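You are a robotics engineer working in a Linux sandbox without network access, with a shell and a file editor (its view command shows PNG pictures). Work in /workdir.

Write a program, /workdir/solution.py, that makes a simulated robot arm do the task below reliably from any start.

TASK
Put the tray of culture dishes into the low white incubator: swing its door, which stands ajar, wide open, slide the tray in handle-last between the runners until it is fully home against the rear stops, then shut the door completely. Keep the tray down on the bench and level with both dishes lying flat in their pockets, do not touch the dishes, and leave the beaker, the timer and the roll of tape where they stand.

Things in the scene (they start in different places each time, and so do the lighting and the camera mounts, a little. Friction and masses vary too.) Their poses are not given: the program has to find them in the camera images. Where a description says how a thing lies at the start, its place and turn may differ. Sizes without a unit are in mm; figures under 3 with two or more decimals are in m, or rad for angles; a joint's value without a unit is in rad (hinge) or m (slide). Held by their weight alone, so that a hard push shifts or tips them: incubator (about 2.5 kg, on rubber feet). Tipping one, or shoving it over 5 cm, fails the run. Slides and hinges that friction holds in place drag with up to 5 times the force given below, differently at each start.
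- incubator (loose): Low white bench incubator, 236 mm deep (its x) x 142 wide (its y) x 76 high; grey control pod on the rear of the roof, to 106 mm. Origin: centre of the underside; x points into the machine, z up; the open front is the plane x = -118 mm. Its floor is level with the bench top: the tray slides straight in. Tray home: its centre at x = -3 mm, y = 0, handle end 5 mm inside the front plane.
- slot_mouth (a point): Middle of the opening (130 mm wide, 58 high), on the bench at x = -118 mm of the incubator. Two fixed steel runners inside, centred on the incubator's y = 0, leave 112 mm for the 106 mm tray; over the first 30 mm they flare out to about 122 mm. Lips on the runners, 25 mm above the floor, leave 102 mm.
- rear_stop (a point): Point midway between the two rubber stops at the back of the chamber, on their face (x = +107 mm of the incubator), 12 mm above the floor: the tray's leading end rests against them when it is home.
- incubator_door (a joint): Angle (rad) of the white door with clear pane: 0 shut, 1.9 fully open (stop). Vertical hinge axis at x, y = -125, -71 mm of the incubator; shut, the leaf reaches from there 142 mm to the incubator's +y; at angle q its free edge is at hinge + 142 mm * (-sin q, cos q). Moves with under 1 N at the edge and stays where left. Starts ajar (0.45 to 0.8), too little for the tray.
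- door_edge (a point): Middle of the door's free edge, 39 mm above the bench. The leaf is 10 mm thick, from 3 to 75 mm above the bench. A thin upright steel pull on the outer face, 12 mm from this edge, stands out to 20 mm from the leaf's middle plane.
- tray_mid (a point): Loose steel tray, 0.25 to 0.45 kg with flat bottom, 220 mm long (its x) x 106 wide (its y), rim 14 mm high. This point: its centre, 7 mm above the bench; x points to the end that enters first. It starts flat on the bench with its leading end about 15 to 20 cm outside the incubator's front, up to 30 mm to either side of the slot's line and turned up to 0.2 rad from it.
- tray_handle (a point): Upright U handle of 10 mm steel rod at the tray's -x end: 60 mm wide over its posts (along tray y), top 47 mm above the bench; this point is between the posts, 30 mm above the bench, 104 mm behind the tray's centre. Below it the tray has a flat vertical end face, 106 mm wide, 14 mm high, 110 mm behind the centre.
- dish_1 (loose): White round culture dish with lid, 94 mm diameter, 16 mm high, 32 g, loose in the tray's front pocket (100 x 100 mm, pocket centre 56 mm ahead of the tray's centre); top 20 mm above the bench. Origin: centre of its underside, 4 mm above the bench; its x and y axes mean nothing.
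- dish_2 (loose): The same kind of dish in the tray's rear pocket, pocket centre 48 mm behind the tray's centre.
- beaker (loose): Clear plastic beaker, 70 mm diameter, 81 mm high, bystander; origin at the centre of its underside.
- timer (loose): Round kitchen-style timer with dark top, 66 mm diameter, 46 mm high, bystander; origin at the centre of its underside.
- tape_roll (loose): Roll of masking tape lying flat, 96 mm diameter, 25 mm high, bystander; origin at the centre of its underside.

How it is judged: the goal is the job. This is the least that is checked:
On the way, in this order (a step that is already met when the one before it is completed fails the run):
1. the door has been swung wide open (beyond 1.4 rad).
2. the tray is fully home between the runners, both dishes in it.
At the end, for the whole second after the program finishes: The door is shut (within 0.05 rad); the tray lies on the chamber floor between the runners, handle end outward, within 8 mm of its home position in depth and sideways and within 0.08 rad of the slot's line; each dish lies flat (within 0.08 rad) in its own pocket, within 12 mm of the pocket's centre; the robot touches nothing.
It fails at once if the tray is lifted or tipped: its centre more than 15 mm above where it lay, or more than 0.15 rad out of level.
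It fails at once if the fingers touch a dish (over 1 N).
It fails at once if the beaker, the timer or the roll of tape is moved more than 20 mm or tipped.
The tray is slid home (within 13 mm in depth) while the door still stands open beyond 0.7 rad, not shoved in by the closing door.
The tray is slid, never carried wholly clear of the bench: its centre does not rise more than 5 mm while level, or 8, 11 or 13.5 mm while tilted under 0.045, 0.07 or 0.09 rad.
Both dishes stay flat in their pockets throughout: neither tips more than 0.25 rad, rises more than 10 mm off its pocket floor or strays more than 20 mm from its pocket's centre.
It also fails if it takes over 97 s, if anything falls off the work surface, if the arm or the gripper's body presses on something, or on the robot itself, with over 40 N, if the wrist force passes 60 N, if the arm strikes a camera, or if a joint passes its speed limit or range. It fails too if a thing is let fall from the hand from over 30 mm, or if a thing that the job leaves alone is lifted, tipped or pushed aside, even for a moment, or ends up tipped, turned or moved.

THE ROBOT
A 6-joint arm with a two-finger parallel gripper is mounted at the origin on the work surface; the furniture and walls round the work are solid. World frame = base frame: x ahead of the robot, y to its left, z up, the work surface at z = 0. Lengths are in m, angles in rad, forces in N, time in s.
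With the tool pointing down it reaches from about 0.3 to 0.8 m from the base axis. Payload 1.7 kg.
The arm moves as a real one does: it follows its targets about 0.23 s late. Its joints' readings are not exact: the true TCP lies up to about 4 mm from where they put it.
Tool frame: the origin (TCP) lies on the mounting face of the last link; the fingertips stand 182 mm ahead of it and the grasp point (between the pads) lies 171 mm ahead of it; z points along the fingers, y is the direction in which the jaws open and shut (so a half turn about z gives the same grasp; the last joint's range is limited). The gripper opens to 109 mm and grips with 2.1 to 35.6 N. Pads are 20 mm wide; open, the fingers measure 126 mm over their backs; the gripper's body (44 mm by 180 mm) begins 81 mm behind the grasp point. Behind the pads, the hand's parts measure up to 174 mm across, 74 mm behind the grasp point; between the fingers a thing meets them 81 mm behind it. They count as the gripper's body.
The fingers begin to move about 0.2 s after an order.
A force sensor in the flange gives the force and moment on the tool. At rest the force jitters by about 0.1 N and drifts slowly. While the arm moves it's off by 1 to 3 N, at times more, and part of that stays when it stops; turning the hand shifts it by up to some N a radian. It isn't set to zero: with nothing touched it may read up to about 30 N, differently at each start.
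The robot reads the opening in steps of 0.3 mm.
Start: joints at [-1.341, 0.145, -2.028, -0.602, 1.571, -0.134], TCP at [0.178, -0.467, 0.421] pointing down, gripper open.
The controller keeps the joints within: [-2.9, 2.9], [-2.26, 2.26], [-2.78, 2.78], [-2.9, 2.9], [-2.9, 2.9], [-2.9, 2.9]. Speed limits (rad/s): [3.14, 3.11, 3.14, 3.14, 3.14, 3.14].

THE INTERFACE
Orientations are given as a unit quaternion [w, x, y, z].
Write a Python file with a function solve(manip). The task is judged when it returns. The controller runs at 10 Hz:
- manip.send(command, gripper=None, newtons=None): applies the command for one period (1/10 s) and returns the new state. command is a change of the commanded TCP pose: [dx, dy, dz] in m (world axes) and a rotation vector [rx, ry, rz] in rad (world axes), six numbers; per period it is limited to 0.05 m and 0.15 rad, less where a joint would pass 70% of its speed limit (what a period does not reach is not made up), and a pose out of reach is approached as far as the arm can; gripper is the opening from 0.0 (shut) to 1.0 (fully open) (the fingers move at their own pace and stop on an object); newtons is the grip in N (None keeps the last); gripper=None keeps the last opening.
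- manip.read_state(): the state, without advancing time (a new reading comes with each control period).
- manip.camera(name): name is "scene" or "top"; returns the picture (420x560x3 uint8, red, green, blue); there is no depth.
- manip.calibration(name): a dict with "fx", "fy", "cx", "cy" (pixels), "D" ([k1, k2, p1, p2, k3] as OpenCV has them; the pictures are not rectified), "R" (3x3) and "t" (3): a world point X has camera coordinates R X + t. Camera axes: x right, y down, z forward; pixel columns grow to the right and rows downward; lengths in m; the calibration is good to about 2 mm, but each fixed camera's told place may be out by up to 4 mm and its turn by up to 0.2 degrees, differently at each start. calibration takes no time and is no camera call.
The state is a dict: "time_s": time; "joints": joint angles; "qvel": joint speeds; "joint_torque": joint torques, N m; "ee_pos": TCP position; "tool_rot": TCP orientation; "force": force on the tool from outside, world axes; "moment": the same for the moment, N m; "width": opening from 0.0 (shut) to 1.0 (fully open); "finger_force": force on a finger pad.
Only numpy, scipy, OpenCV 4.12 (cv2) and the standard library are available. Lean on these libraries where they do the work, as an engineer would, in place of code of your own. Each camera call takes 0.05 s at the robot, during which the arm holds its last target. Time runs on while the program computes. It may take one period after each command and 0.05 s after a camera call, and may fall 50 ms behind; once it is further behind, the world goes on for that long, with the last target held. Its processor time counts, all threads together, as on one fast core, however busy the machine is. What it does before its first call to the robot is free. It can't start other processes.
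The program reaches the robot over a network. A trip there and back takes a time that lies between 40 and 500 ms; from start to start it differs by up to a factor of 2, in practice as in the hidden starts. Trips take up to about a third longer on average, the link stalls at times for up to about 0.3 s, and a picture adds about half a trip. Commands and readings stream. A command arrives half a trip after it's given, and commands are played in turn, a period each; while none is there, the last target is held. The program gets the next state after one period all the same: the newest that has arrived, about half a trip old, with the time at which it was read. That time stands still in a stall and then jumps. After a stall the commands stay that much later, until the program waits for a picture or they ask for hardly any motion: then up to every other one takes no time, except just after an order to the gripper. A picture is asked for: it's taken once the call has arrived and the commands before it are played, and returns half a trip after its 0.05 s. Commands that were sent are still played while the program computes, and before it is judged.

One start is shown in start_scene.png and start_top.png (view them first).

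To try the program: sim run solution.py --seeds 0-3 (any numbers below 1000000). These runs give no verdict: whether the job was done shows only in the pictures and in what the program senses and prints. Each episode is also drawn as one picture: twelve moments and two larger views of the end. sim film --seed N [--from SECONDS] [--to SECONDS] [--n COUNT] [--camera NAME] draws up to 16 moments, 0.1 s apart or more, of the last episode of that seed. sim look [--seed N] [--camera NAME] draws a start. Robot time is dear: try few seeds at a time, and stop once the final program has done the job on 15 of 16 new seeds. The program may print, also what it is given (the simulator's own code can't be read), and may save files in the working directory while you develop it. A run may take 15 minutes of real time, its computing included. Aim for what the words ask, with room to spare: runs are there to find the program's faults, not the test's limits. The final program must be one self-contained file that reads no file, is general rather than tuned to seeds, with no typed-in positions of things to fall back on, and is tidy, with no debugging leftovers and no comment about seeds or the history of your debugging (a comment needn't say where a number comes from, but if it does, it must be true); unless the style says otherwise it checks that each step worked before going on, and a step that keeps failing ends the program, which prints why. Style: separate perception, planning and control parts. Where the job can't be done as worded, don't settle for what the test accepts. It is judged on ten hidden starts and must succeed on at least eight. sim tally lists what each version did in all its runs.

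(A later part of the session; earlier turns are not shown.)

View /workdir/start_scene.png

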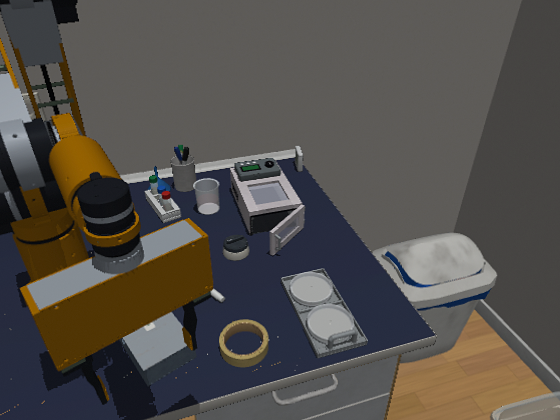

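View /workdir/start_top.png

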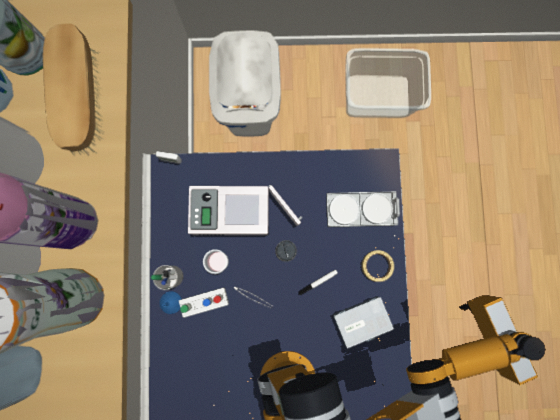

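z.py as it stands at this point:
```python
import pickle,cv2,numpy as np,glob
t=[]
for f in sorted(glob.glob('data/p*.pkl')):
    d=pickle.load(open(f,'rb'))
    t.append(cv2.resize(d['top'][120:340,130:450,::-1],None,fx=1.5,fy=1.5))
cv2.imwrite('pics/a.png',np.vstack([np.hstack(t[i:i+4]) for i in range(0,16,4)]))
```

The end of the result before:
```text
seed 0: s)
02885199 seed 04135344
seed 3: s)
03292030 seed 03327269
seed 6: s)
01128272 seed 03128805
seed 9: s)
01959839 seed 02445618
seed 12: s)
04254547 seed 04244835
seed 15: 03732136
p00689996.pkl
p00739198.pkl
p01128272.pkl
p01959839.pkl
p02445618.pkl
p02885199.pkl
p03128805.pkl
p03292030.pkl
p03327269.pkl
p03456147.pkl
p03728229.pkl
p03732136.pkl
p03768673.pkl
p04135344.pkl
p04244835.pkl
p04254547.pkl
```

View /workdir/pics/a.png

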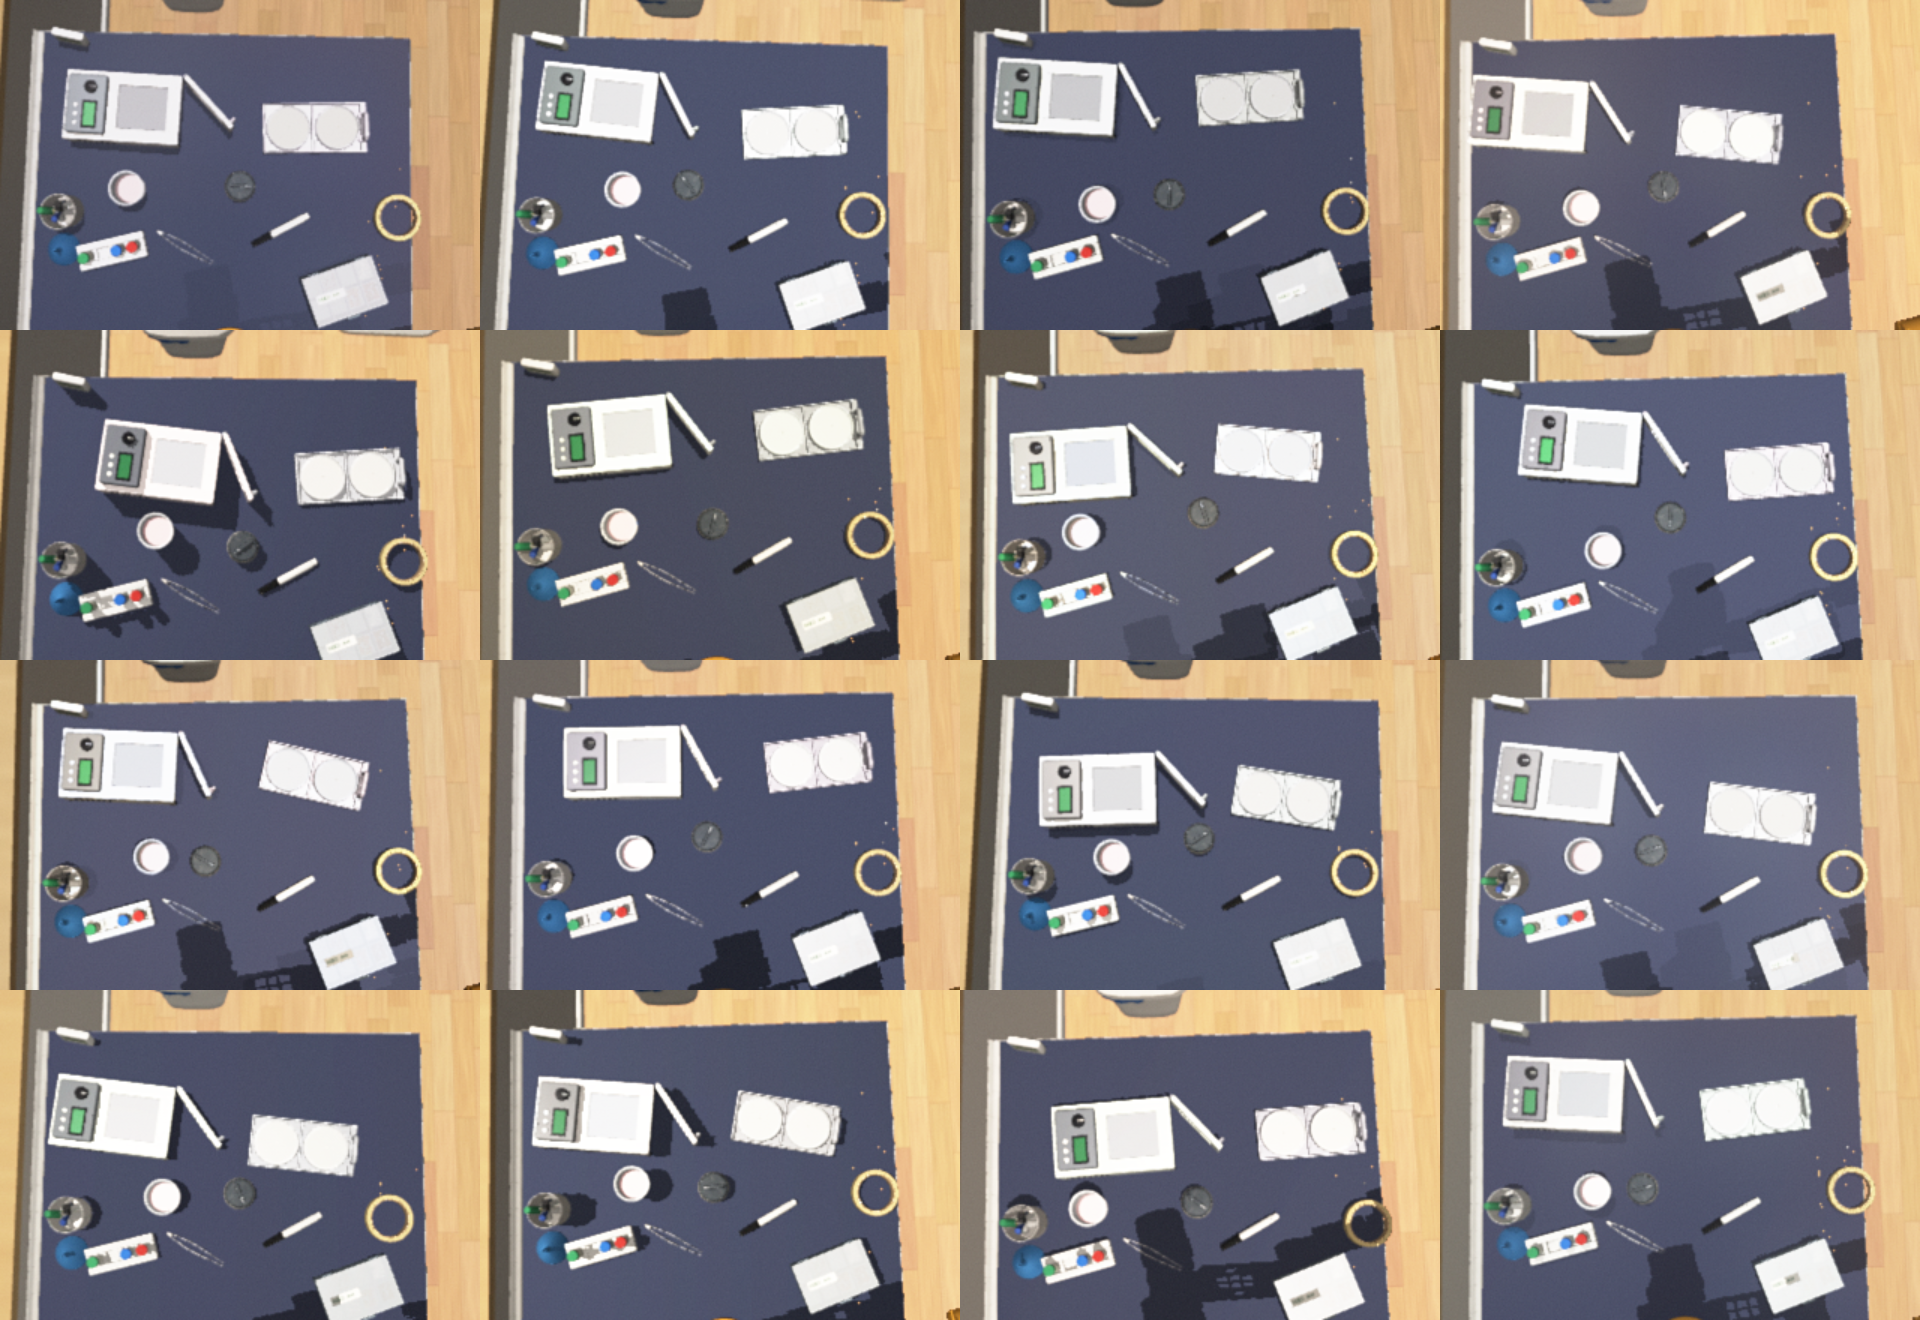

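```bash
cd /workdir; cat > perc.py <<'E'
import numpy as np, cv2
from scipy.ndimage import map_coordinates, gaussian_filter1d
from scipy.optimize import least_squares

def rot2(a):
    c,s=np.cos(a),np.sin(a); return np.array([[c,-s],[s,c]])
class Cam:
    def __init__(s,c):
        s.K=np.array([[c['fx'],0,c['cx']],[0,c['fy'],c['cy']],[0,0,1.]]); s.D=np.asarray(c['D'],float)
        s.R=np.asarray(c['R']); s.t=np.asarray(c['t']); s.pos=-s.R.T@s.t
    def project(s,X):
        p=X@s.R.T+s.t; u=p[...,:2]/p[...,2:]; r2=(u*u).sum(-1,keepdims=True)
        u=u*(1+s.D[0]*r2)
        return u*[s.K[0,0],s.K[1,1]]+s.K[:2,2]
    def sample(s,img,xy,z):
        X=np.concatenate([xy,np.full(xy.shape[:-1]+(1,),z)],-1)
        uv=s.project(X).astype(np.float32)
        return cv2.remap(img,uv,None,cv2.INTER_CUBIC)
def rectify(cam,img,pose,z,xr,yr,res):
    xs=np.arange(xr[0],xr[1],res); ys=np.arange(yr[1],yr[0],-res)
    g=np.stack(np.meshgrid(xs,ys),-1)@rot2(pose[2]).T+pose[:2]
    return cam.sample(img,g,z)
def coarse(cam,img):
    out=[]
    g=img.min(2).astype(np.float32)
    m=(g>130).astype(np.uint8)
    m=cv2.morphologyEx(m,cv2.MORPH_CLOSE,np.ones((3,3)))
    res=.004
    for z,L,W in((.076,.236,.142),(.014,.22,.106)):
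        best=(-9,)
        for yaw in np.pi/2+np.arange(-.4,.41,.04):
            xr=(-.5,.5);yr=(-.3,.3); P=np.array([.5,0,yaw])
            r=rectify(cam,np.clip(g/160,0,1),P,z,xr,yr,res)
            l,w=int(L/res),int(W/res)
            T=np.zeros((w+8,l+8),np.float32);T[4:-4,4:-4]=1
            s=cv2.matchTemplate(r,T,cv2.TM_CCOEFF_NORMED)
            _,v,_,p=cv2.minMaxLoc(s)
            if v>best[0]:
                c=np.array([xr[0]+(p[0]+(l+7)/2)*res,yr[1]-(p[1]+(w+7)/2)*res])
                best=(v,np.r_[rot2(yaw)@c+P[:2],yaw])
        out.append(best)
    return out
E
cat > z.py <<'E'
import pickle,glob
from perc import *
t=[];t2=[]
for f in sorted(glob.glob('data/p*.pkl')):
    d=pickle.load(open(f,'rb')); cam=Cam(d['cal_top'])
    (a,I),(b,T)=coarse(cam,d['top'])
    rel=rot2(-I[2])@(T[:2]-I[:2])
    print(f,round(a,2),round(b,2),I.round(3),T.round(3),(rel+[.228,0]).round(3),round(T[2]-I[2],2))
    t.append(rectify(cam,d['top'],I,.076,(-.3,.16),(-.11,.11),.001))
    t2.append(rectify(cam,d['top'],T,.014,(-.14,.14),(-.08,.08),.0006))
cv2.imwrite('pics/a.png',np.vstack([np.hstack(t[i:i+4]) for i in range(0,16,4)])[...,::-1])
cv2.imwrite('pics/b.png',np.vstack([np.hstack(t2[i:i+4]) for i in range(0,16,4)])[...,::-1])
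E
python3 z.py
```

View /workdir/pics/a.png

View /workdir/pics/b.png

```text
data/p00689996.pkl 0.78 0.91 [0.537 0.233 1.531] [ 0.509 -0.172  1.611] [-0.177  0.012] 0.08
data/p00739198.pkl 0.73 0.9 [0.556 0.246 1.491] [ 0.512 -0.172  1.651] [-0.192  0.011] 0.16
data/p01128272.pkl 0.73 0.91 [0.563 0.264 1.531] [ 0.563 -0.134  1.611] [-0.169 -0.017] 0.08
data/p01959839.pkl 0.64 0.92 [ 0.468 -0.131  1.451] [ 0.49  -0.132  1.451] [ 0.23  -0.022] 0.0
data/p02445618.pkl 0.66 0.9 [0.512 0.166 1.451] [ 0.492 -0.229  1.651] [-0.167 -0.028] 0.2
data/p02885199.pkl 0.69 0.9 [0.535 0.213 1.651] [ 0.55  -0.199  1.691] [-0.185  0.018] 0.04
data/p03128805.pkl 0.78 0.9 [0.502 0.254 1.611] [ 0.523 -0.16   1.451] [-0.187 -0.005] -0.16
data/p03292030.pkl 0.76 0.91 [0.559 0.188 1.451] [ 0.495 -0.22   1.611] [-0.185  0.015] 0.16
data/p03327269.pkl 0.76 0.92 [0.56  0.246 1.491] [ 0.54  -0.166  1.331] [-0.184 -0.013] -0.16
data/p03456147.pkl 0.75 0.88 [0.556 0.202 1.571] [ 0.559 -0.212  1.651] [-0.186 -0.003] 0.08
data/p03728229.pkl 0.76 0.9 [0.503 0.222 1.611] [ 0.497 -0.173  1.451] [-0.167  0.022] -0.16
data/p03732136.pkl 0.75 0.89 [0.517 0.257 1.491] [ 0.455 -0.163  1.411] [-0.196  0.027] -0.08
data/p03768673.pkl 0.72 0.91 [0.521 0.265 1.491] [ 0.468 -0.122  1.491] [-0.162  0.022] 0.0
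data/p04135344.pkl 0.72 0.9 [0.513 0.258 1.491] [ 0.493 -0.146  1.371] [-0.176 -0.013] -0.12
data/p04244835.pkl 0.71 0.89 [0.482 0.177 1.651] [ 0.492 -0.229  1.651] [-0.178  0.022] 0.0
data/p04254547.pkl 0.73 0.9 [0.543 0.239 1.491] [ 0.513 -0.156  1.691] [-0.168 -0.001] 0.2
```

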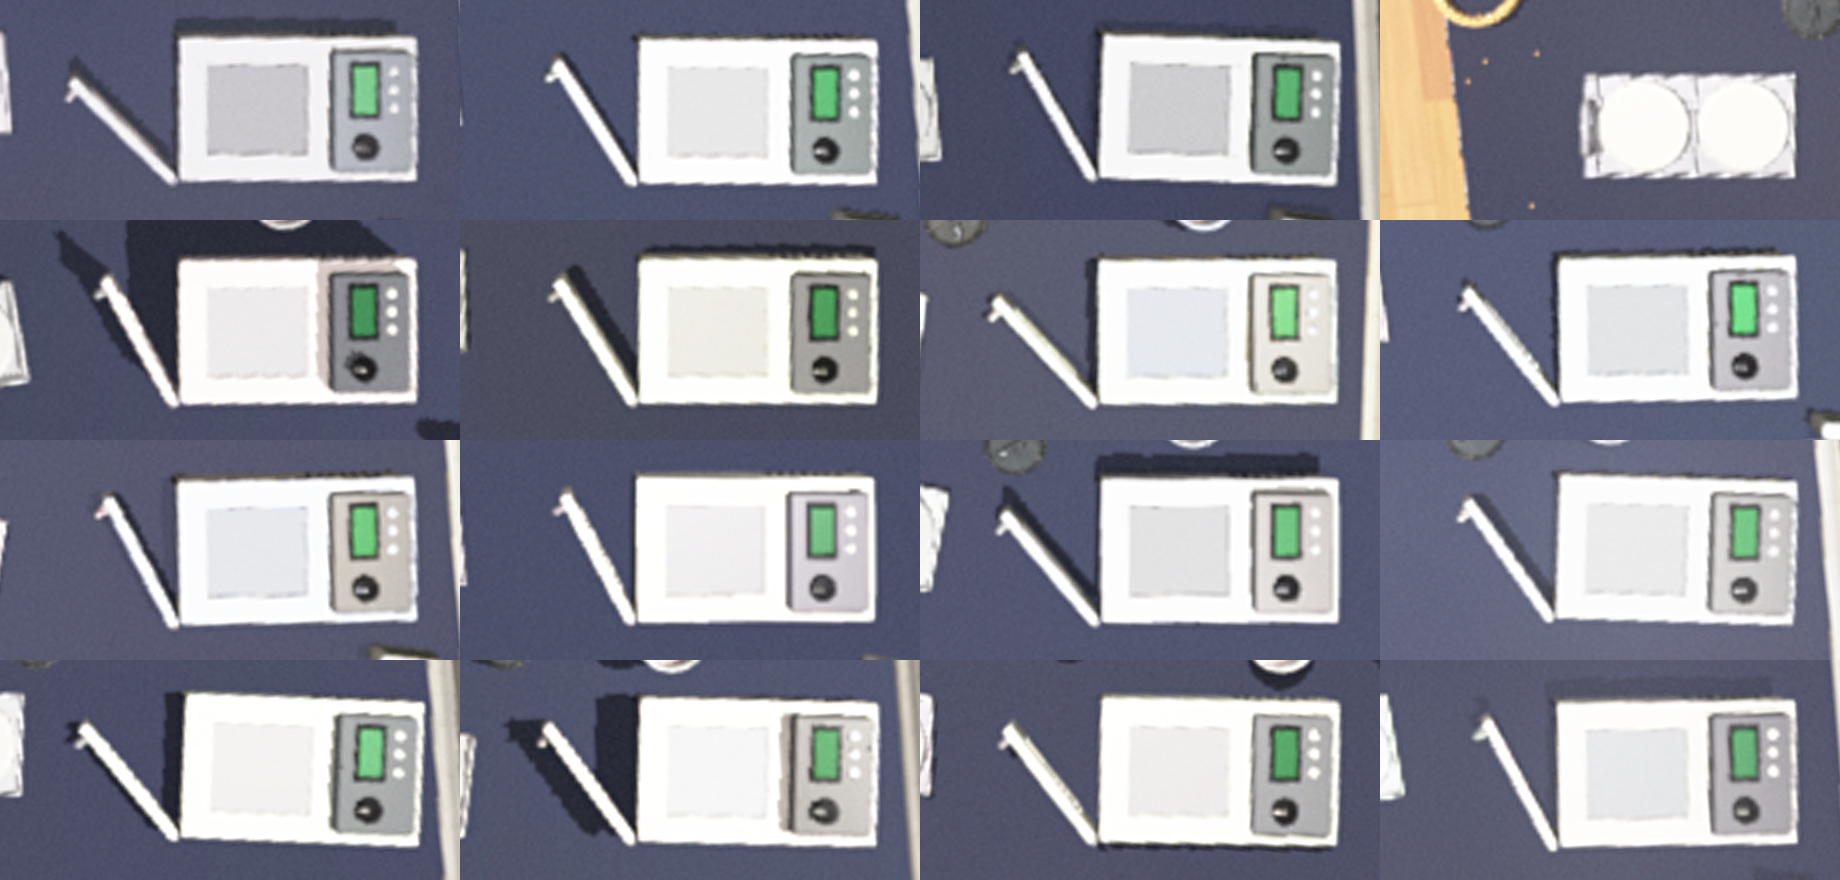

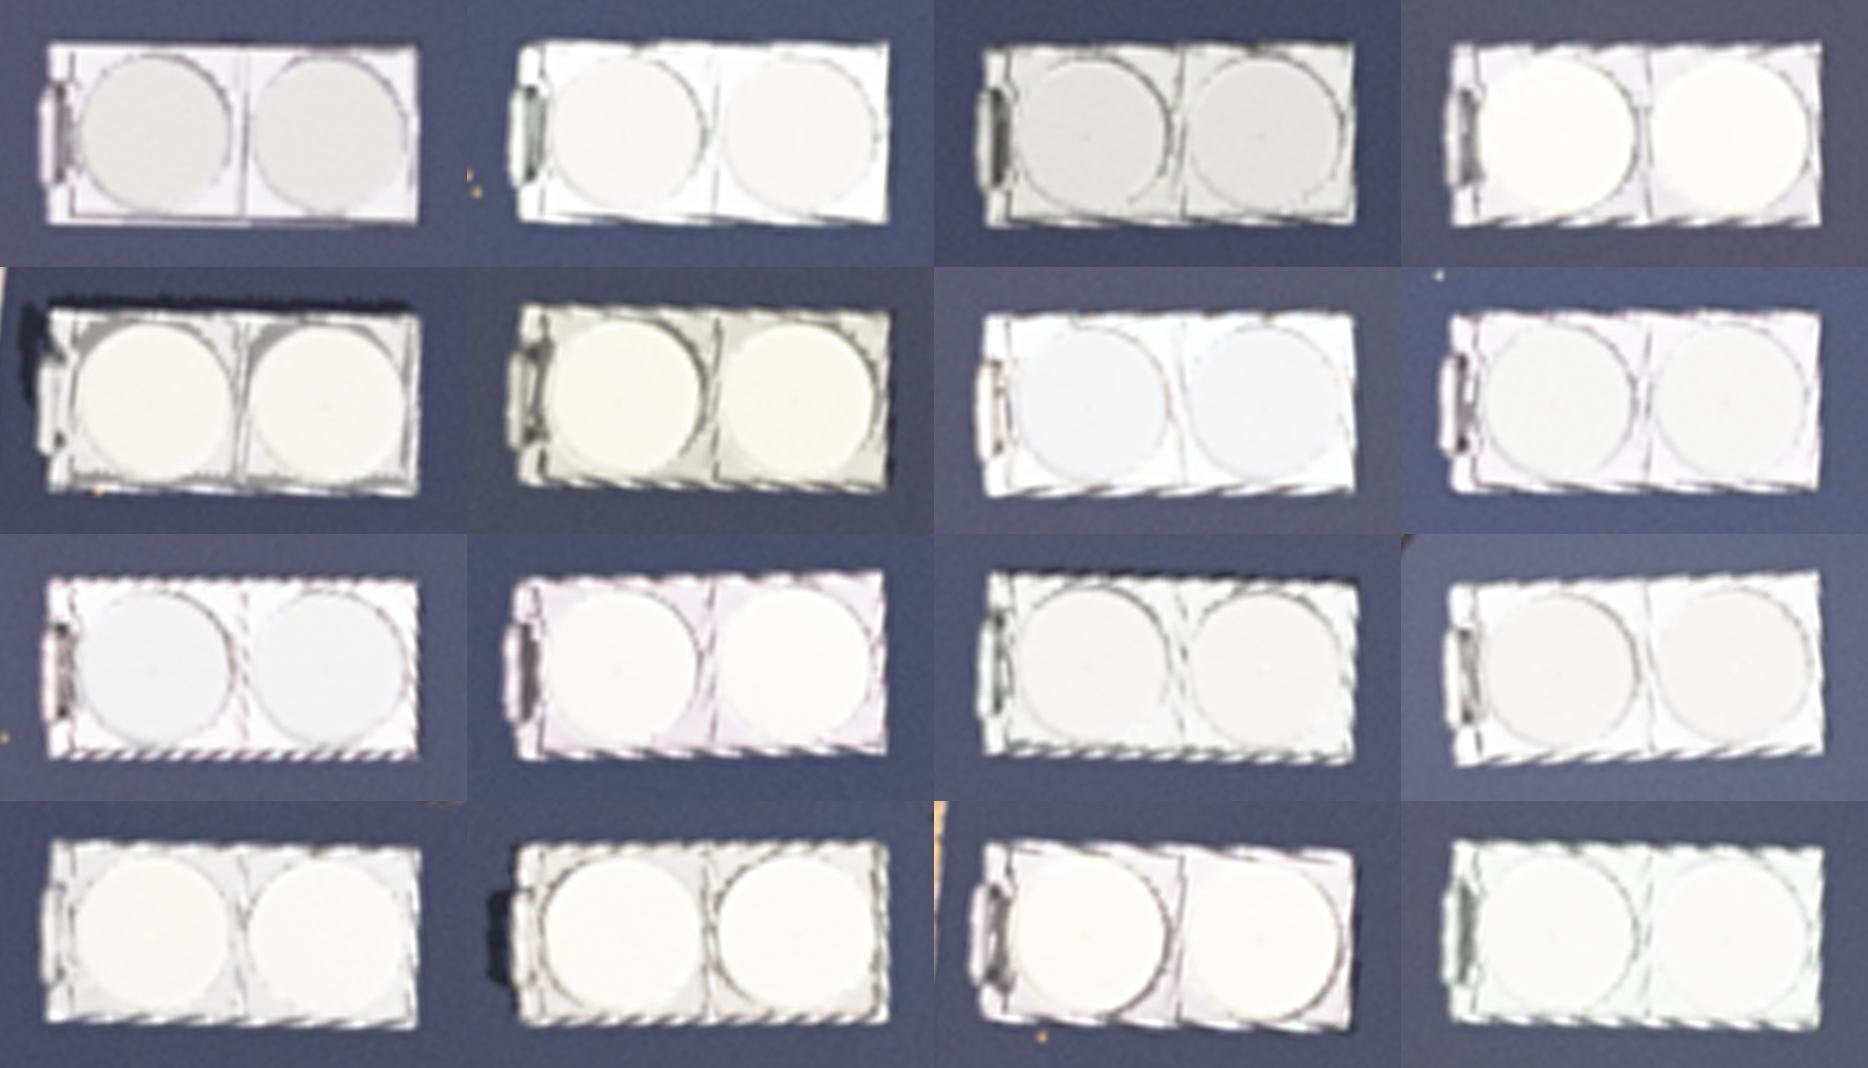

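```bash
cd /workdir; cat > probe2.py <<'E'
import numpy as np, pickle
from scipy.spatial.transform import Rotation as Ro
def solve(m):
    s=m.read_state(); log=[]; pics=[]
    P=[np.array(s['ee_pos']),Ro.from_quat(s['tool_rot'],scalar_first=True)]
    def send(c,**k):
        s=m.send(c,**k); P[0]=P[0]+c[:3]; P[1]=Ro.from_rotvec(c[3:])*P[1]; log.append((s,P[0].copy(),P[1].as_quat(scalar_first=True))); return s
    def ori(yaw,tilt): return Ro.from_euler('z',yaw)*Ro.from_euler('y',tilt)*Ro.from_euler('x',np.pi)
    def move(tip,R,T,g=None):
        p=np.array(tip)-R.apply([0,0,.182]); d=np.r_[p-P[0],(R*P[1].inv()).as_rotvec()]
        n=int(T*10); u=np.linspace(0,1,n+1); u=u*u*(3-2*u)
        for k in np.diff(u): send(d*k,gripper=g)
    def wait(n,g=None):
        for _ in range(n): s=send(np.zeros(6),gripper=g)
        return s
    def snap(): pics.append((m.camera('scene'),m.camera('top'),wait(1)))
    move([.3,-.5,.33],ori(0.2,.6),2.0); wait(6); snap()
    wait(14,0.); snap()
    move([.3,-.5,.33],ori(-np.pi/2+.3,-.3),2.0); wait(6); snap()
    wait(14,1.); snap()
    move([.55,-.3,.12],ori(-np.pi/2,np.pi/4),2.5,0.); wait(6); snap()
    R=ori(-np.pi/2,np.pi/4)
    move([.62,-.2,.12],R,1);move([.62,-.2,.02],R,1.2); f0=wait(8)['force']
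    for i in range(90):
        s=send(np.array([0,0,-.0003,0,0,0]))
        if s['force'][2]-f0[2]>8: break
    wait(8); snap()
    move([.62,-.2,.12],R,1)
    pickle.dump((log,pics,m.calibration('scene'),m.calibration('top')),open('data/m0.pkl','wb'))
E
sim run probe2.py --seeds 0
cat > z.py <<'E'
import pickle,cv2,numpy as np
from scipy.spatial.transform import Rotation as Ro
np.set_printoptions(precision=4,suppress=True,linewidth=200)
log,pics,cs,ct=pickle.load(open('data/m0.pkl','rb'))
for i,(s,p,q) in enumerate(log):
    R=Ro.from_quat(s['tool_rot'],scalar_first=True)
    if i%3==0 or i>170: print(i,round(s['time_s'],2),(s['ee_pos']-p)*1e3,s['ee_pos']+R.apply([0,0,.182]),s['force'].round(1),round(s['width'],2),s['joints'].round(2))
cv2.imwrite('pics/a.png',cv2.resize(np.vstack([np.hstack([p[0] for p in pics[i:i+3]]) for i in(0,3)])[...,::-1],None,fx=1.15,fy=1.15))
E
python3 z.py
```

View /workdir/pics/a.png

```text
seed 0: ran (24.9 s)
  peaks (forces smoothed over 0.04 s; joint_speed as a share of its limit): {'wrist_N': 17.0, 'joint_speed': 0.27}
seed 0 drawn, picture: /workdir/pics/film_21_0.png
1 run
0 0.05 [-1.6192  0.0938 -0.4521] [ 0.1778 -0.4668  0.238 ] [  8.   15.5 -25.9] 1.0 [-1.34  0.15 -2.03 -0.6   1.57 -0.13]
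3 0.35 [-21.2071   0.5101  -4.4054] [ 0.1786 -0.4675  0.2398] [  7.5  16.  -25.9] 1.0 [-1.34  0.15 -2.02 -0.59  1.56 -0.15]
6 0.65 [-40.2518   2.4835  -6.8385] [ 0.1896 -0.4643  0.2485] [  6.6  16.4 -25.8] 1.0 [-1.29  0.15 -1.96 -0.5   1.52 -0.23]
9 0.95 [-51.3757   2.827   -9.3612] [ 0.2081 -0.4621  0.2614] [  5.2  14.8 -26.3] 1.0 [-1.22  0.17 -1.84 -0.34  1.43 -0.38]
12 1.25 [-52.8002   2.7491  -9.4422] [ 0.2313 -0.4655  0.2801] [  4.   15.1 -25.2] 1.0 [-1.13  0.23 -1.67 -0.16  1.32 -0.57]
15 1.55 [-44.4109   2.4356  -7.0134] [ 0.257  -0.4758  0.3016] [  3.2  14.9 -24.6] 1.0 [-1.05  0.3  -1.5   0.    1.2  -0.77]
18 1.85 [-26.2229   1.8156  -2.1793] [ 0.2816 -0.4889  0.3206] [  3.3  13.3 -24.5] 1.0 [-0.99  0.36 -1.35  0.11  1.1  -0.94]
21 2.15 [-5.3261  0.9338  2.6774] [ 0.297  -0.4978  0.331 ] [  2.3  13.2 -24.2] 1.0 [-0.95  0.41 -1.27  0.16  1.05 -1.05]
24 2.45 [-0.7438  0.0381  1.3005] [ 0.2998 -0.4998  0.3309] [  2.1  12.9 -23.9] 1.0 [-0.95  0.42 -1.25  0.17  1.03 -1.07]
27 3.14 [ 0.0086 -0.0908  0.8207] [ 0.3003 -0.5001  0.3306] [  2.6  12.6 -23.7] 1.0 [-0.95  0.42 -1.25  0.17  1.03 -1.07]
30 3.44 [ 0.0228 -0.0842  0.8194] [ 0.3003 -0.5001  0.3306] [  2.6  12.6 -23.8] 0.91 [-0.95  0.42 -1.25  0.17  1.03 -1.07]
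33 3.74 [ 0.0232 -0.0907  0.81  ] [ 0.3003 -0.5001  0.3306] [  2.3  12.5 -23.7] 0.49 [-0.95  0.42 -1.25  0.17  1.03 -1.07]
36 4.04 [ 0.0295 -0.0853  0.7887] [ 0.3003 -0.5001  0.3306] [  2.6  12.7 -23.7] 0.05 [-0.95  0.42 -1.25  0.17  1.03 -1.07]
39 4.34 [ 0.0243 -0.0893  0.8058] [ 0.3003 -0.5001  0.3306] [  2.5  12.6 -23.7] 0.0 [-0.95  0.42 -1.25  0.17  1.03 -1.07]
42 5.03 [ 0.8605 -0.3135  0.6468] [ 0.3003 -0.5001  0.3306] [  2.5  12.6 -23.8] 0.0 [-0.95  0.42 -1.25  0.17  1.03 -1.07]
45 5.33 [12.24   -2.9054 -2.465 ] [ 0.3013 -0.4986  0.3291] [  2.4  12.5 -24. ] 0.0 [-0.95  0.42 -1.25  0.17  1.04 -1.06]
48 5.63 [22.9269 -5.1215 -5.2244] [ 0.301  -0.4908  0.324 ] [  2.3  13.2 -23.8] 0.0 [-0.96  0.39 -1.31  0.12  1.1  -0.95]
51 5.93 [28.6802 -6.9992 -6.1563] [ 0.3016 -0.4816  0.318 ] [  4.2  14.1 -24.1] 0.0 [-0.99  0.33 -1.42 -0.01  1.21 -0.75]
54 6.23 [29.4228 -7.5902 -6.0092] [ 0.3045 -0.478   0.3146] [  3.7  14.3 -25.5] 0.0 [-1.03  0.27 -1.56 -0.2   1.33 -0.5 ]
57 6.53 [25.035  -6.7184 -5.0081] [ 0.3064 -0.4827  0.3166] [  5.2  14.9 -26.6] 0.0 [-1.07  0.22 -1.71 -0.43  1.44 -0.24]
60 6.83 [15.4701 -4.2177 -3.1918] [ 0.3049 -0.4917  0.3227] [  7.6  15.5 -27.1] 0.0 [-1.1   0.19 -1.82 -0.64  1.5  -0.02]
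63 7.13 [ 4.4156 -1.1253 -1.0859] [ 0.3021 -0.4983  0.3279] [  7.9  15.9 -27. ] 0.0 [-1.12  0.19 -1.88 -0.77  1.52  0.1 ]
66 7.43 [ 0.7167 -0.202   0.5807] [ 0.3005 -0.5002  0.3306] [  8.6  15.3 -27.7] 0.0 [-1.13  0.18 -1.89 -0.8   1.53  0.13]
69 8.12 [ 0.0354 -0.0945  0.7989] [ 0.3001 -0.5004  0.3309] [  8.9  15.5 -27.8] 0.0 [-1.13  0.18 -1.89 -0.8   1.53  0.14]
72 8.43 [ 0.03   -0.0868  0.8037] [ 0.3001 -0.5004  0.3309] [  9.1  15.4 -27.8] 0.09 [-1.13  0.18 -1.89 -0.8   1.53  0.14]
75 8.72 [ 0.0324 -0.0852  0.8045] [ 0.3001 -0.5004  0.3309] [  9.1  15.5 -27.8] 0.52 [-1.13  0.18 -1.89 -0.8   1.53  0.14]
78 9.03 [ 0.0218 -0.0858  0.8054] [ 0.3001 -0.5004  0.3309] [  9.   15.5 -27.7] 0.95 [-1.13  0.18 -1.89 -0.8   1.53  0.14]
81 9.32 [ 0.0284 -0.0831  0.8102] [ 0.3001 -0.5004  0.3309] [  8.9  15.6 -27.7] 1.0 [-1.13  0.18 -1.89 -0.8   1.53  0.14]
84 10.02 [-1.2151 -0.1693  1.9963] [ 0.3001 -0.5004  0.3309] [  8.7  15.4 -27.5] 1.0 [-1.13  0.18 -1.89 -0.8   1.53  0.14]
87 10.32 [-17.9546  -1.3233  18.0391] [ 0.3004 -0.5     0.3306] [  8.4  14.6 -26.8] 0.91 [-1.13  0.18 -1.89 -0.8   1.53  0.14]
90 10.62 [-33.386   -2.3821  32.6974] [ 0.315  -0.4864  0.3105] [  8.4  14.4 -26.5] 0.49 [-1.1   0.2  -1.87 -0.73  1.54  0.19]
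93 10.92 [-44.5439  -3.6877  43.6435] [ 0.3426 -0.4621  0.2767] [  9.1  14.6 -26.3] 0.05 [-1.05  0.26 -1.82 -0.61  1.57  0.28]
96 11.22 [-50.2011  -4.4592  49.3506] [ 0.3797 -0.429   0.2365] [  7.3  16.  -26.8] 0.0 [-0.99  0.34 -1.74 -0.46  1.63  0.38]
99 11.52 [-49.9306  -4.5921  49.2143] [ 0.4227 -0.392   0.1975] [  8.5  14.7 -25.5] 0.0 [-0.93  0.45 -1.62 -0.29  1.73  0.48]
102 11.82 [-43.7186  -4.0592  43.1909] [ 0.4668 -0.3566  0.165 ] [  8.2  14.1 -23.6] 0.0 [-0.87  0.58 -1.46 -0.12  1.85  0.55]
105 12.12 [-31.6669  -2.9325  31.2619] [ 0.5064 -0.3279  0.1411] [  9.6  14.1 -23.1] 0.0 [-0.83  0.71 -1.3   0.04  1.96  0.59]
108 12.42 [-13.773   -1.2004  13.4268] [ 0.5354 -0.3089  0.1262] [  8.6  14.9 -23.2] 0.0 [-0.8   0.82 -1.16  0.17  2.05  0.61]
111 12.72 [-1.8627 -0.1586  2.1359] [ 0.5479 -0.3014  0.1209] [  9.3  13.9 -23.1] 0.0 [-0.79  0.86 -1.09  0.23  2.09  0.61]
114 13.02 [-0.2502 -0.1791  1.4505] [ 0.5498 -0.3006  0.121 ] [  9.8  13.8 -22.7] 0.0 [-0.79  0.87 -1.08  0.24  2.09  0.61]
117 13.71 [ -7.2071 -10.4186   0.8189] [ 0.55   -0.3003  0.1206] [  9.3  13.6 -22.5] 0.0 [-0.79  0.87 -1.07  0.24  2.09  0.61]
120 14.01 [-26.4215 -38.8301  -0.8221] [ 0.5583 -0.2887  0.1193] [  9.1  13.3 -22.2] 0.0 [-0.77  0.87 -1.08  0.23  2.1   0.63]
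123 14.31 [-28.5398 -41.6496   0.0002] [ 0.5839 -0.2522  0.1198] [  9.2  14.2 -22.3] 0.0 [-0.71  0.86 -1.12  0.16  2.14  0.69]
126 14.61 [ -9.9002 -14.6401   3.2983] [ 0.61  -0.215  0.121] [  9.8  13.6 -22.5] 0.0 [-0.64  0.86 -1.15  0.1   2.17  0.76]
129 14.91 [-0.8622 -2.0032 27.0935] [ 0.6197 -0.2027  0.1204] [  9.2  13.5 -22.6] 0.0 [-0.62  0.86 -1.15  0.07  2.18  0.78]
132 15.21 [-0.1029 -0.6073 38.0188] [ 0.62   -0.2009  0.0953] [  9.4  13.7 -22.1] 0.0 [-0.62  0.9  -1.18  0.02  2.18  0.78]
135 15.51 [ 0.1146 -0.2585 33.1508] [ 0.62   -0.2005  0.0604] [  9.6  13.8 -22.5] 0.0 [-0.62  0.95 -1.2  -0.06  2.18  0.78]
138 15.81 [-0.001  -0.1039 11.212 ] [ 0.6198 -0.2003  0.0311] [  9.5  13.9 -22.5] 0.0 [-0.62  1.   -1.21 -0.12  2.18  0.78]
141 16.11 [ 0.1046 -0.1428  2.2344] [ 0.6201 -0.2004  0.022 ] [  9.6  14.1 -22.5] 0.0 [-0.62  1.02 -1.21 -0.14  2.18  0.78]
144 16.41 [ 0.091  -0.1398  1.2418] [ 0.6201 -0.2004  0.021 ] [  9.3  14.  -22.3] 0.0 [-0.62  1.02 -1.21 -0.14  2.18  0.78]
147 16.71 [ 0.0482 -0.0891  1.4881] [ 0.62   -0.2003  0.0206] [  9.7  14.3 -22.3] 0.0 [-0.62  1.02 -1.21 -0.14  2.18  0.78]
150 17.01 [ 0.0261 -0.0876  1.7473] [ 0.62   -0.2003  0.02  ] [  9.8  13.9 -22.4] 0.0 [-0.62  1.02 -1.21 -0.14  2.18  0.78]
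153 17.31 [ 0.023  -0.0747  1.7441] [ 0.62   -0.2003  0.0191] [  9.4  14.  -22.5] 0.0 [-0.62  1.02 -1.21 -0.14  2.18  0.78]
156 17.61 [ 0.0269 -0.0717  1.7494] [ 0.62   -0.2003  0.0182] [  9.4  14.1 -22.7] 0.0 [-0.62  1.02 -1.21 -0.14  2.18  0.78]
159 17.91 [ 0.0233 -0.0914  1.7726] [ 0.62   -0.2003  0.0173] [  9.4  14.1 -22.8] 0.0 [-0.62  1.02 -1.21 -0.14  2.18  0.78]
162 18.21 [ 0.0239 -0.0889  1.7682] [ 0.62   -0.2003  0.0164] [  9.3  14.  -22.7] 0.0 [-0.62  1.03 -1.21 -0.15  2.18  0.78]
165 18.51 [ 0.0249 -0.082   1.7641] [ 0.62   -0.2003  0.0155] [  9.6  13.9 -22.3] 0.0 [-0.62  1.03 -1.21 -0.15  2.18  0.78]
168 18.81 [ 0.0409 -0.0698  1.7757] [ 0.62   -0.2003  0.0147] [  9.7  14.1 -22.3] 0.0 [-0.62  1.03 -1.21 -0.15  2.18  0.78]
171 19.11 [ 0.0356 -0.0804  1.7728] [ 0.62   -0.2003  0.0137] [  9.8  13.6 -22.3] 0.0 [-0.62  1.03 -1.21 -0.15  2.18  0.78]
172 19.21 [ 0.033  -0.0666  1.7612] [ 0.62   -0.2003  0.0134] [  9.7  13.9 -22.6] 0.0 [-0.62  1.03 -1.21 -0.15  2.18  0.78]
173 19.31 [ 0.0331 -0.0759  1.7714] [ 0.62   -0.2003  0.0131] [  9.7  14.  -22.6] 0.0 [-0.62  1.03 -1.21 -0.15  2.18  0.78]
174 19.41 [ 0.0346 -0.0653  1.7559] [ 0.62   -0.2003  0.0128] [  9.6  14.  -22.6] 0.0 [-0.62  1.03 -1.21 -0.15  2.18  0.78]
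175 19.51 [ 0.0362 -0.0725  1.773 ] [ 0.62   -0.2003  0.0126] [  9.8  13.8 -22.5] 0.0 [-0.62  1.03 -1.21 -0.15  2.18  0.78]
176 19.61 [ 0.0351 -0.0786  1.7747] [ 0.62   -0.2003  0.0123] [  9.9  14.3 -22.6] 0.0 [-0.62  1.03 -1.21 -0.15  2.18  0.78]
177 19.71 [ 0.0398 -0.0726  1.7845] [ 0.62   -0.2003  0.012 ] [  9.7  14.2 -22.1] 0.0 [-0.62  1.03 -1.21 -0.15  2.18  0.78]
178 19.81 [ 0.0301 -0.0843  1.7775] [ 0.62   -0.2003  0.0117] [ 10.   14.1 -22.4] 0.0 [-0.62  1.03 -1.21 -0.16  2.18  0.78]
179 19.91 [ 0.0285 -0.0689  1.7583] [ 0.62   -0.2003  0.0113] [  9.8  14.1 -22.4] 0.0 [-0.62  1.04 -1.21 -0.16  2.18  0.78]
180 20.01 [ 0.0306 -0.0739  1.7765] [ 0.62   -0.2003  0.0111] [  9.6  14.2 -22.4] 0.0 [-0.62  1.04 -1.21 -0.16  2.18  0.78]
181 20.11 [ 0.0395 -0.0776  1.7846] [ 0.62   -0.2003  0.0108] [ 10.   14.  -22.2] 0.0 [-0.62  1.04 -1.21 -0.16  2.18  0.78]
182 20.21 [ 0.0311 -0.0738  1.7564] [ 0.62   -0.2003  0.0104] [  9.7  14.4 -22.3] 0.0 [-0.62  1.04 -1.21 -0.16  2.18  0.78]
183 20.31 [ 0.0299 -0.0627  1.7583] [ 0.62   -0.2003  0.0101] [  9.6  14.4 -22.4] 0.0 [-0.62  1.04 -1.21 -0.16  2.18  0.78]
184 20.41 [ 0.0329 -0.0827  1.7813] [ 0.62   -0.2003  0.0099] [  9.6  14.3 -22.3] 0.0 [-0.62  1.04 -1.21 -0.16  2.18  0.78]
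185 20.51 [ 0.0287 -0.0854  1.7701] [ 0.62   -0.2003  0.0095] [  9.9  14.1 -22.5] 0.0 [-0.62  1.04 -1.21 -0.16  2.18  0.78]
186 20.61 [ 0.0307 -0.0631  1.755 ] [ 0.62   -0.2003  0.0092] [ 10.   14.1 -22.4] 0.0 [-0.62  1.04 -1.21 -0.16  2.18  0.78]
187 20.71 [ 0.0373 -0.0666  1.7737] [ 0.62   -0.2003  0.009 ] [ 10.   14.3 -22.7] 0.0 [-0.62  1.04 -1.21 -0.16  2.18  0.78]
188 20.81 [ 0.0448 -0.0806  1.8173] [ 0.62   -0.2003  0.0087] [  9.4  14.2 -21.4] 0.0 [-0.62  1.04 -1.21 -0.16  2.18  0.78]
189 20.91 [ 0.0674 -0.1176  2.0135] [ 0.6201 -0.2004  0.0086] [  8.8  14.5 -19.8] 0.0 [-0.62  1.04 -1.21 -0.16  2.18  0.78]
190 21.01 [ 0.0911 -0.103   2.1832] [ 0.6201 -0.2003  0.0084] [  7.6  14.9 -17.6] 0.0 [-0.62  1.04 -1.21 -0.16  2.18  0.78]
191 21.11 [ 0.1149 -0.1148  2.3722] [ 0.6202 -0.2004  0.0083] [  6.5  15.  -14.8] 0.0 [-0.62  1.04 -1.21 -0.16  2.18  0.78]
192 21.21 [ 0.12   -0.1213  2.5862] [ 0.6202 -0.2004  0.0082] [  5.2  15.5 -13.2] 0.0 [-0.62  1.04 -1.21 -0.16  2.18  0.78]
193 21.31 [ 0.1253 -0.1457  2.515 ] [ 0.6202 -0.2004  0.0082] [  4.   15.9 -11.4] 0.0 [-0.62  1.04 -1.21 -0.16  2.18  0.78]
194 21.41 [ 0.142  -0.1333  2.4444] [ 0.6203 -0.2004  0.0081] [ 2.7 16.6 -8.9] 0.0 [-0.62  1.04 -1.21 -0.16  2.18  0.78]
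195 21.51 [ 0.1444 -0.1438  2.4139] [ 0.6203 -0.2004  0.0081] [ 2.2 16.6 -8.3] 0.0 [-0.62  1.04 -1.21 -0.16  2.18  0.78]
196 21.61 [ 0.1516 -0.1403  2.389 ] [ 0.6203 -0.2004  0.008 ] [ 2.  16.7 -8. ] 0.0 [-0.62  1.04 -1.21 -0.16  2.18  0.78]
197 21.71 [ 0.1588 -0.1359  2.3955] [ 0.6203 -0.2004  0.008 ] [ 1.9 16.7 -7.8] 0.0 [-0.62  1.04 -1.21 -0.16  2.18  0.78]
198 21.81 [ 0.1475 -0.1537  2.3995] [ 0.6203 -0.2004  0.008 ] [ 1.8 16.7 -7.6] 0.0 [-0.62  1.04 -1.21 -0.16  2.18  0.78]
199 21.91 [ 0.151  -0.1625  2.4064] [ 0.6203 -0.2004  0.0081] [ 1.8 16.7 -7.5] 0.0 [-0.62  1.04 -1.21 -0.16  2.18  0.78]
200 22.01 [ 0.159  -0.1525  2.4139] [ 0.6203 -0.2004  0.0081] [ 1.8 16.8 -7.4] 0.0 [-0.62  1.04 -1.21 -0.16  2.18  0.78]
201 22.5 [ 0.1532 -0.1506  2.3974] [ 0.6203 -0.2004  0.008 ] [ 1.9 16.8 -7.5] 0.0 [-0.62  1.04 -1.21 -0.16  2.18  0.78]
202 22.6 [ 0.1497 -0.1429 -0.8189] [ 0.6203 -0.2004  0.008 ] [ 1.8 16.9 -7.5] 0.0 [-0.62  1.04 -1.21 -0.16  2.18  0.78]
203 22.7 [ 0.1509 -0.1411 -9.478 ] [ 0.6203 -0.2004  0.008 ] [ 1.8 16.9 -7.6] 0.0 [-0.62  1.04 -1.21 -0.16  2.18  0.78]
204 22.8 [  0.1636  -0.1372 -22.2419] [ 0.6203 -0.2004  0.0081] [ 1.8 16.9 -7.5] 0.0 [-0.62  1.04 -1.21 -0.16  2.18  0.78]
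205 22.9 [  0.1226  -0.1593 -36.9009] [ 0.6202 -0.2005  0.0088] [  9.7  14.3 -22.8] 0.0 [-0.62  1.04 -1.21 -0.16  2.18  0.78]
206 23.0 [ -0.4845   0.2682 -48.379 ] [ 0.619  -0.1997  0.0146] [  8.9  13.8 -23.5] 0.0 [-0.62  1.03 -1.21 -0.15  2.18  0.78]
207 23.1 [ -0.8488   0.5566 -52.9689] [ 0.6185 -0.1993  0.027 ] [  9.1  14.8 -23.1] 0.0 [-0.62  1.01 -1.21 -0.12  2.18  0.78]
208 23.2 [ -0.9413   0.5931 -52.7251] [ 0.6184 -0.1993  0.0427] [  8.3  14.6 -23. ] 0.0 [-0.62  0.98 -1.21 -0.09  2.18  0.78]
209 23.3 [ -0.3872   0.2027 -48.2818] [ 0.6193 -0.1999  0.0597] [  9.8  14.2 -22.3] 0.0 [-0.62  0.95 -1.2  -0.06  2.18  0.78]
210 23.4 [ -0.2705   0.1341 -40.8974] [ 0.6195 -0.2001  0.0757] [  9.7  14.1 -22.8] 0.0 [-0.62  0.92 -1.19 -0.02  2.18  0.78]
211 23.5 [ -0.2438   0.0987 -29.242 ] [ 0.6196 -0.2001  0.0905] [  9.4  15.  -23.5] 0.0 [-0.62  0.9  -1.18  0.01  2.18  0.78]
```

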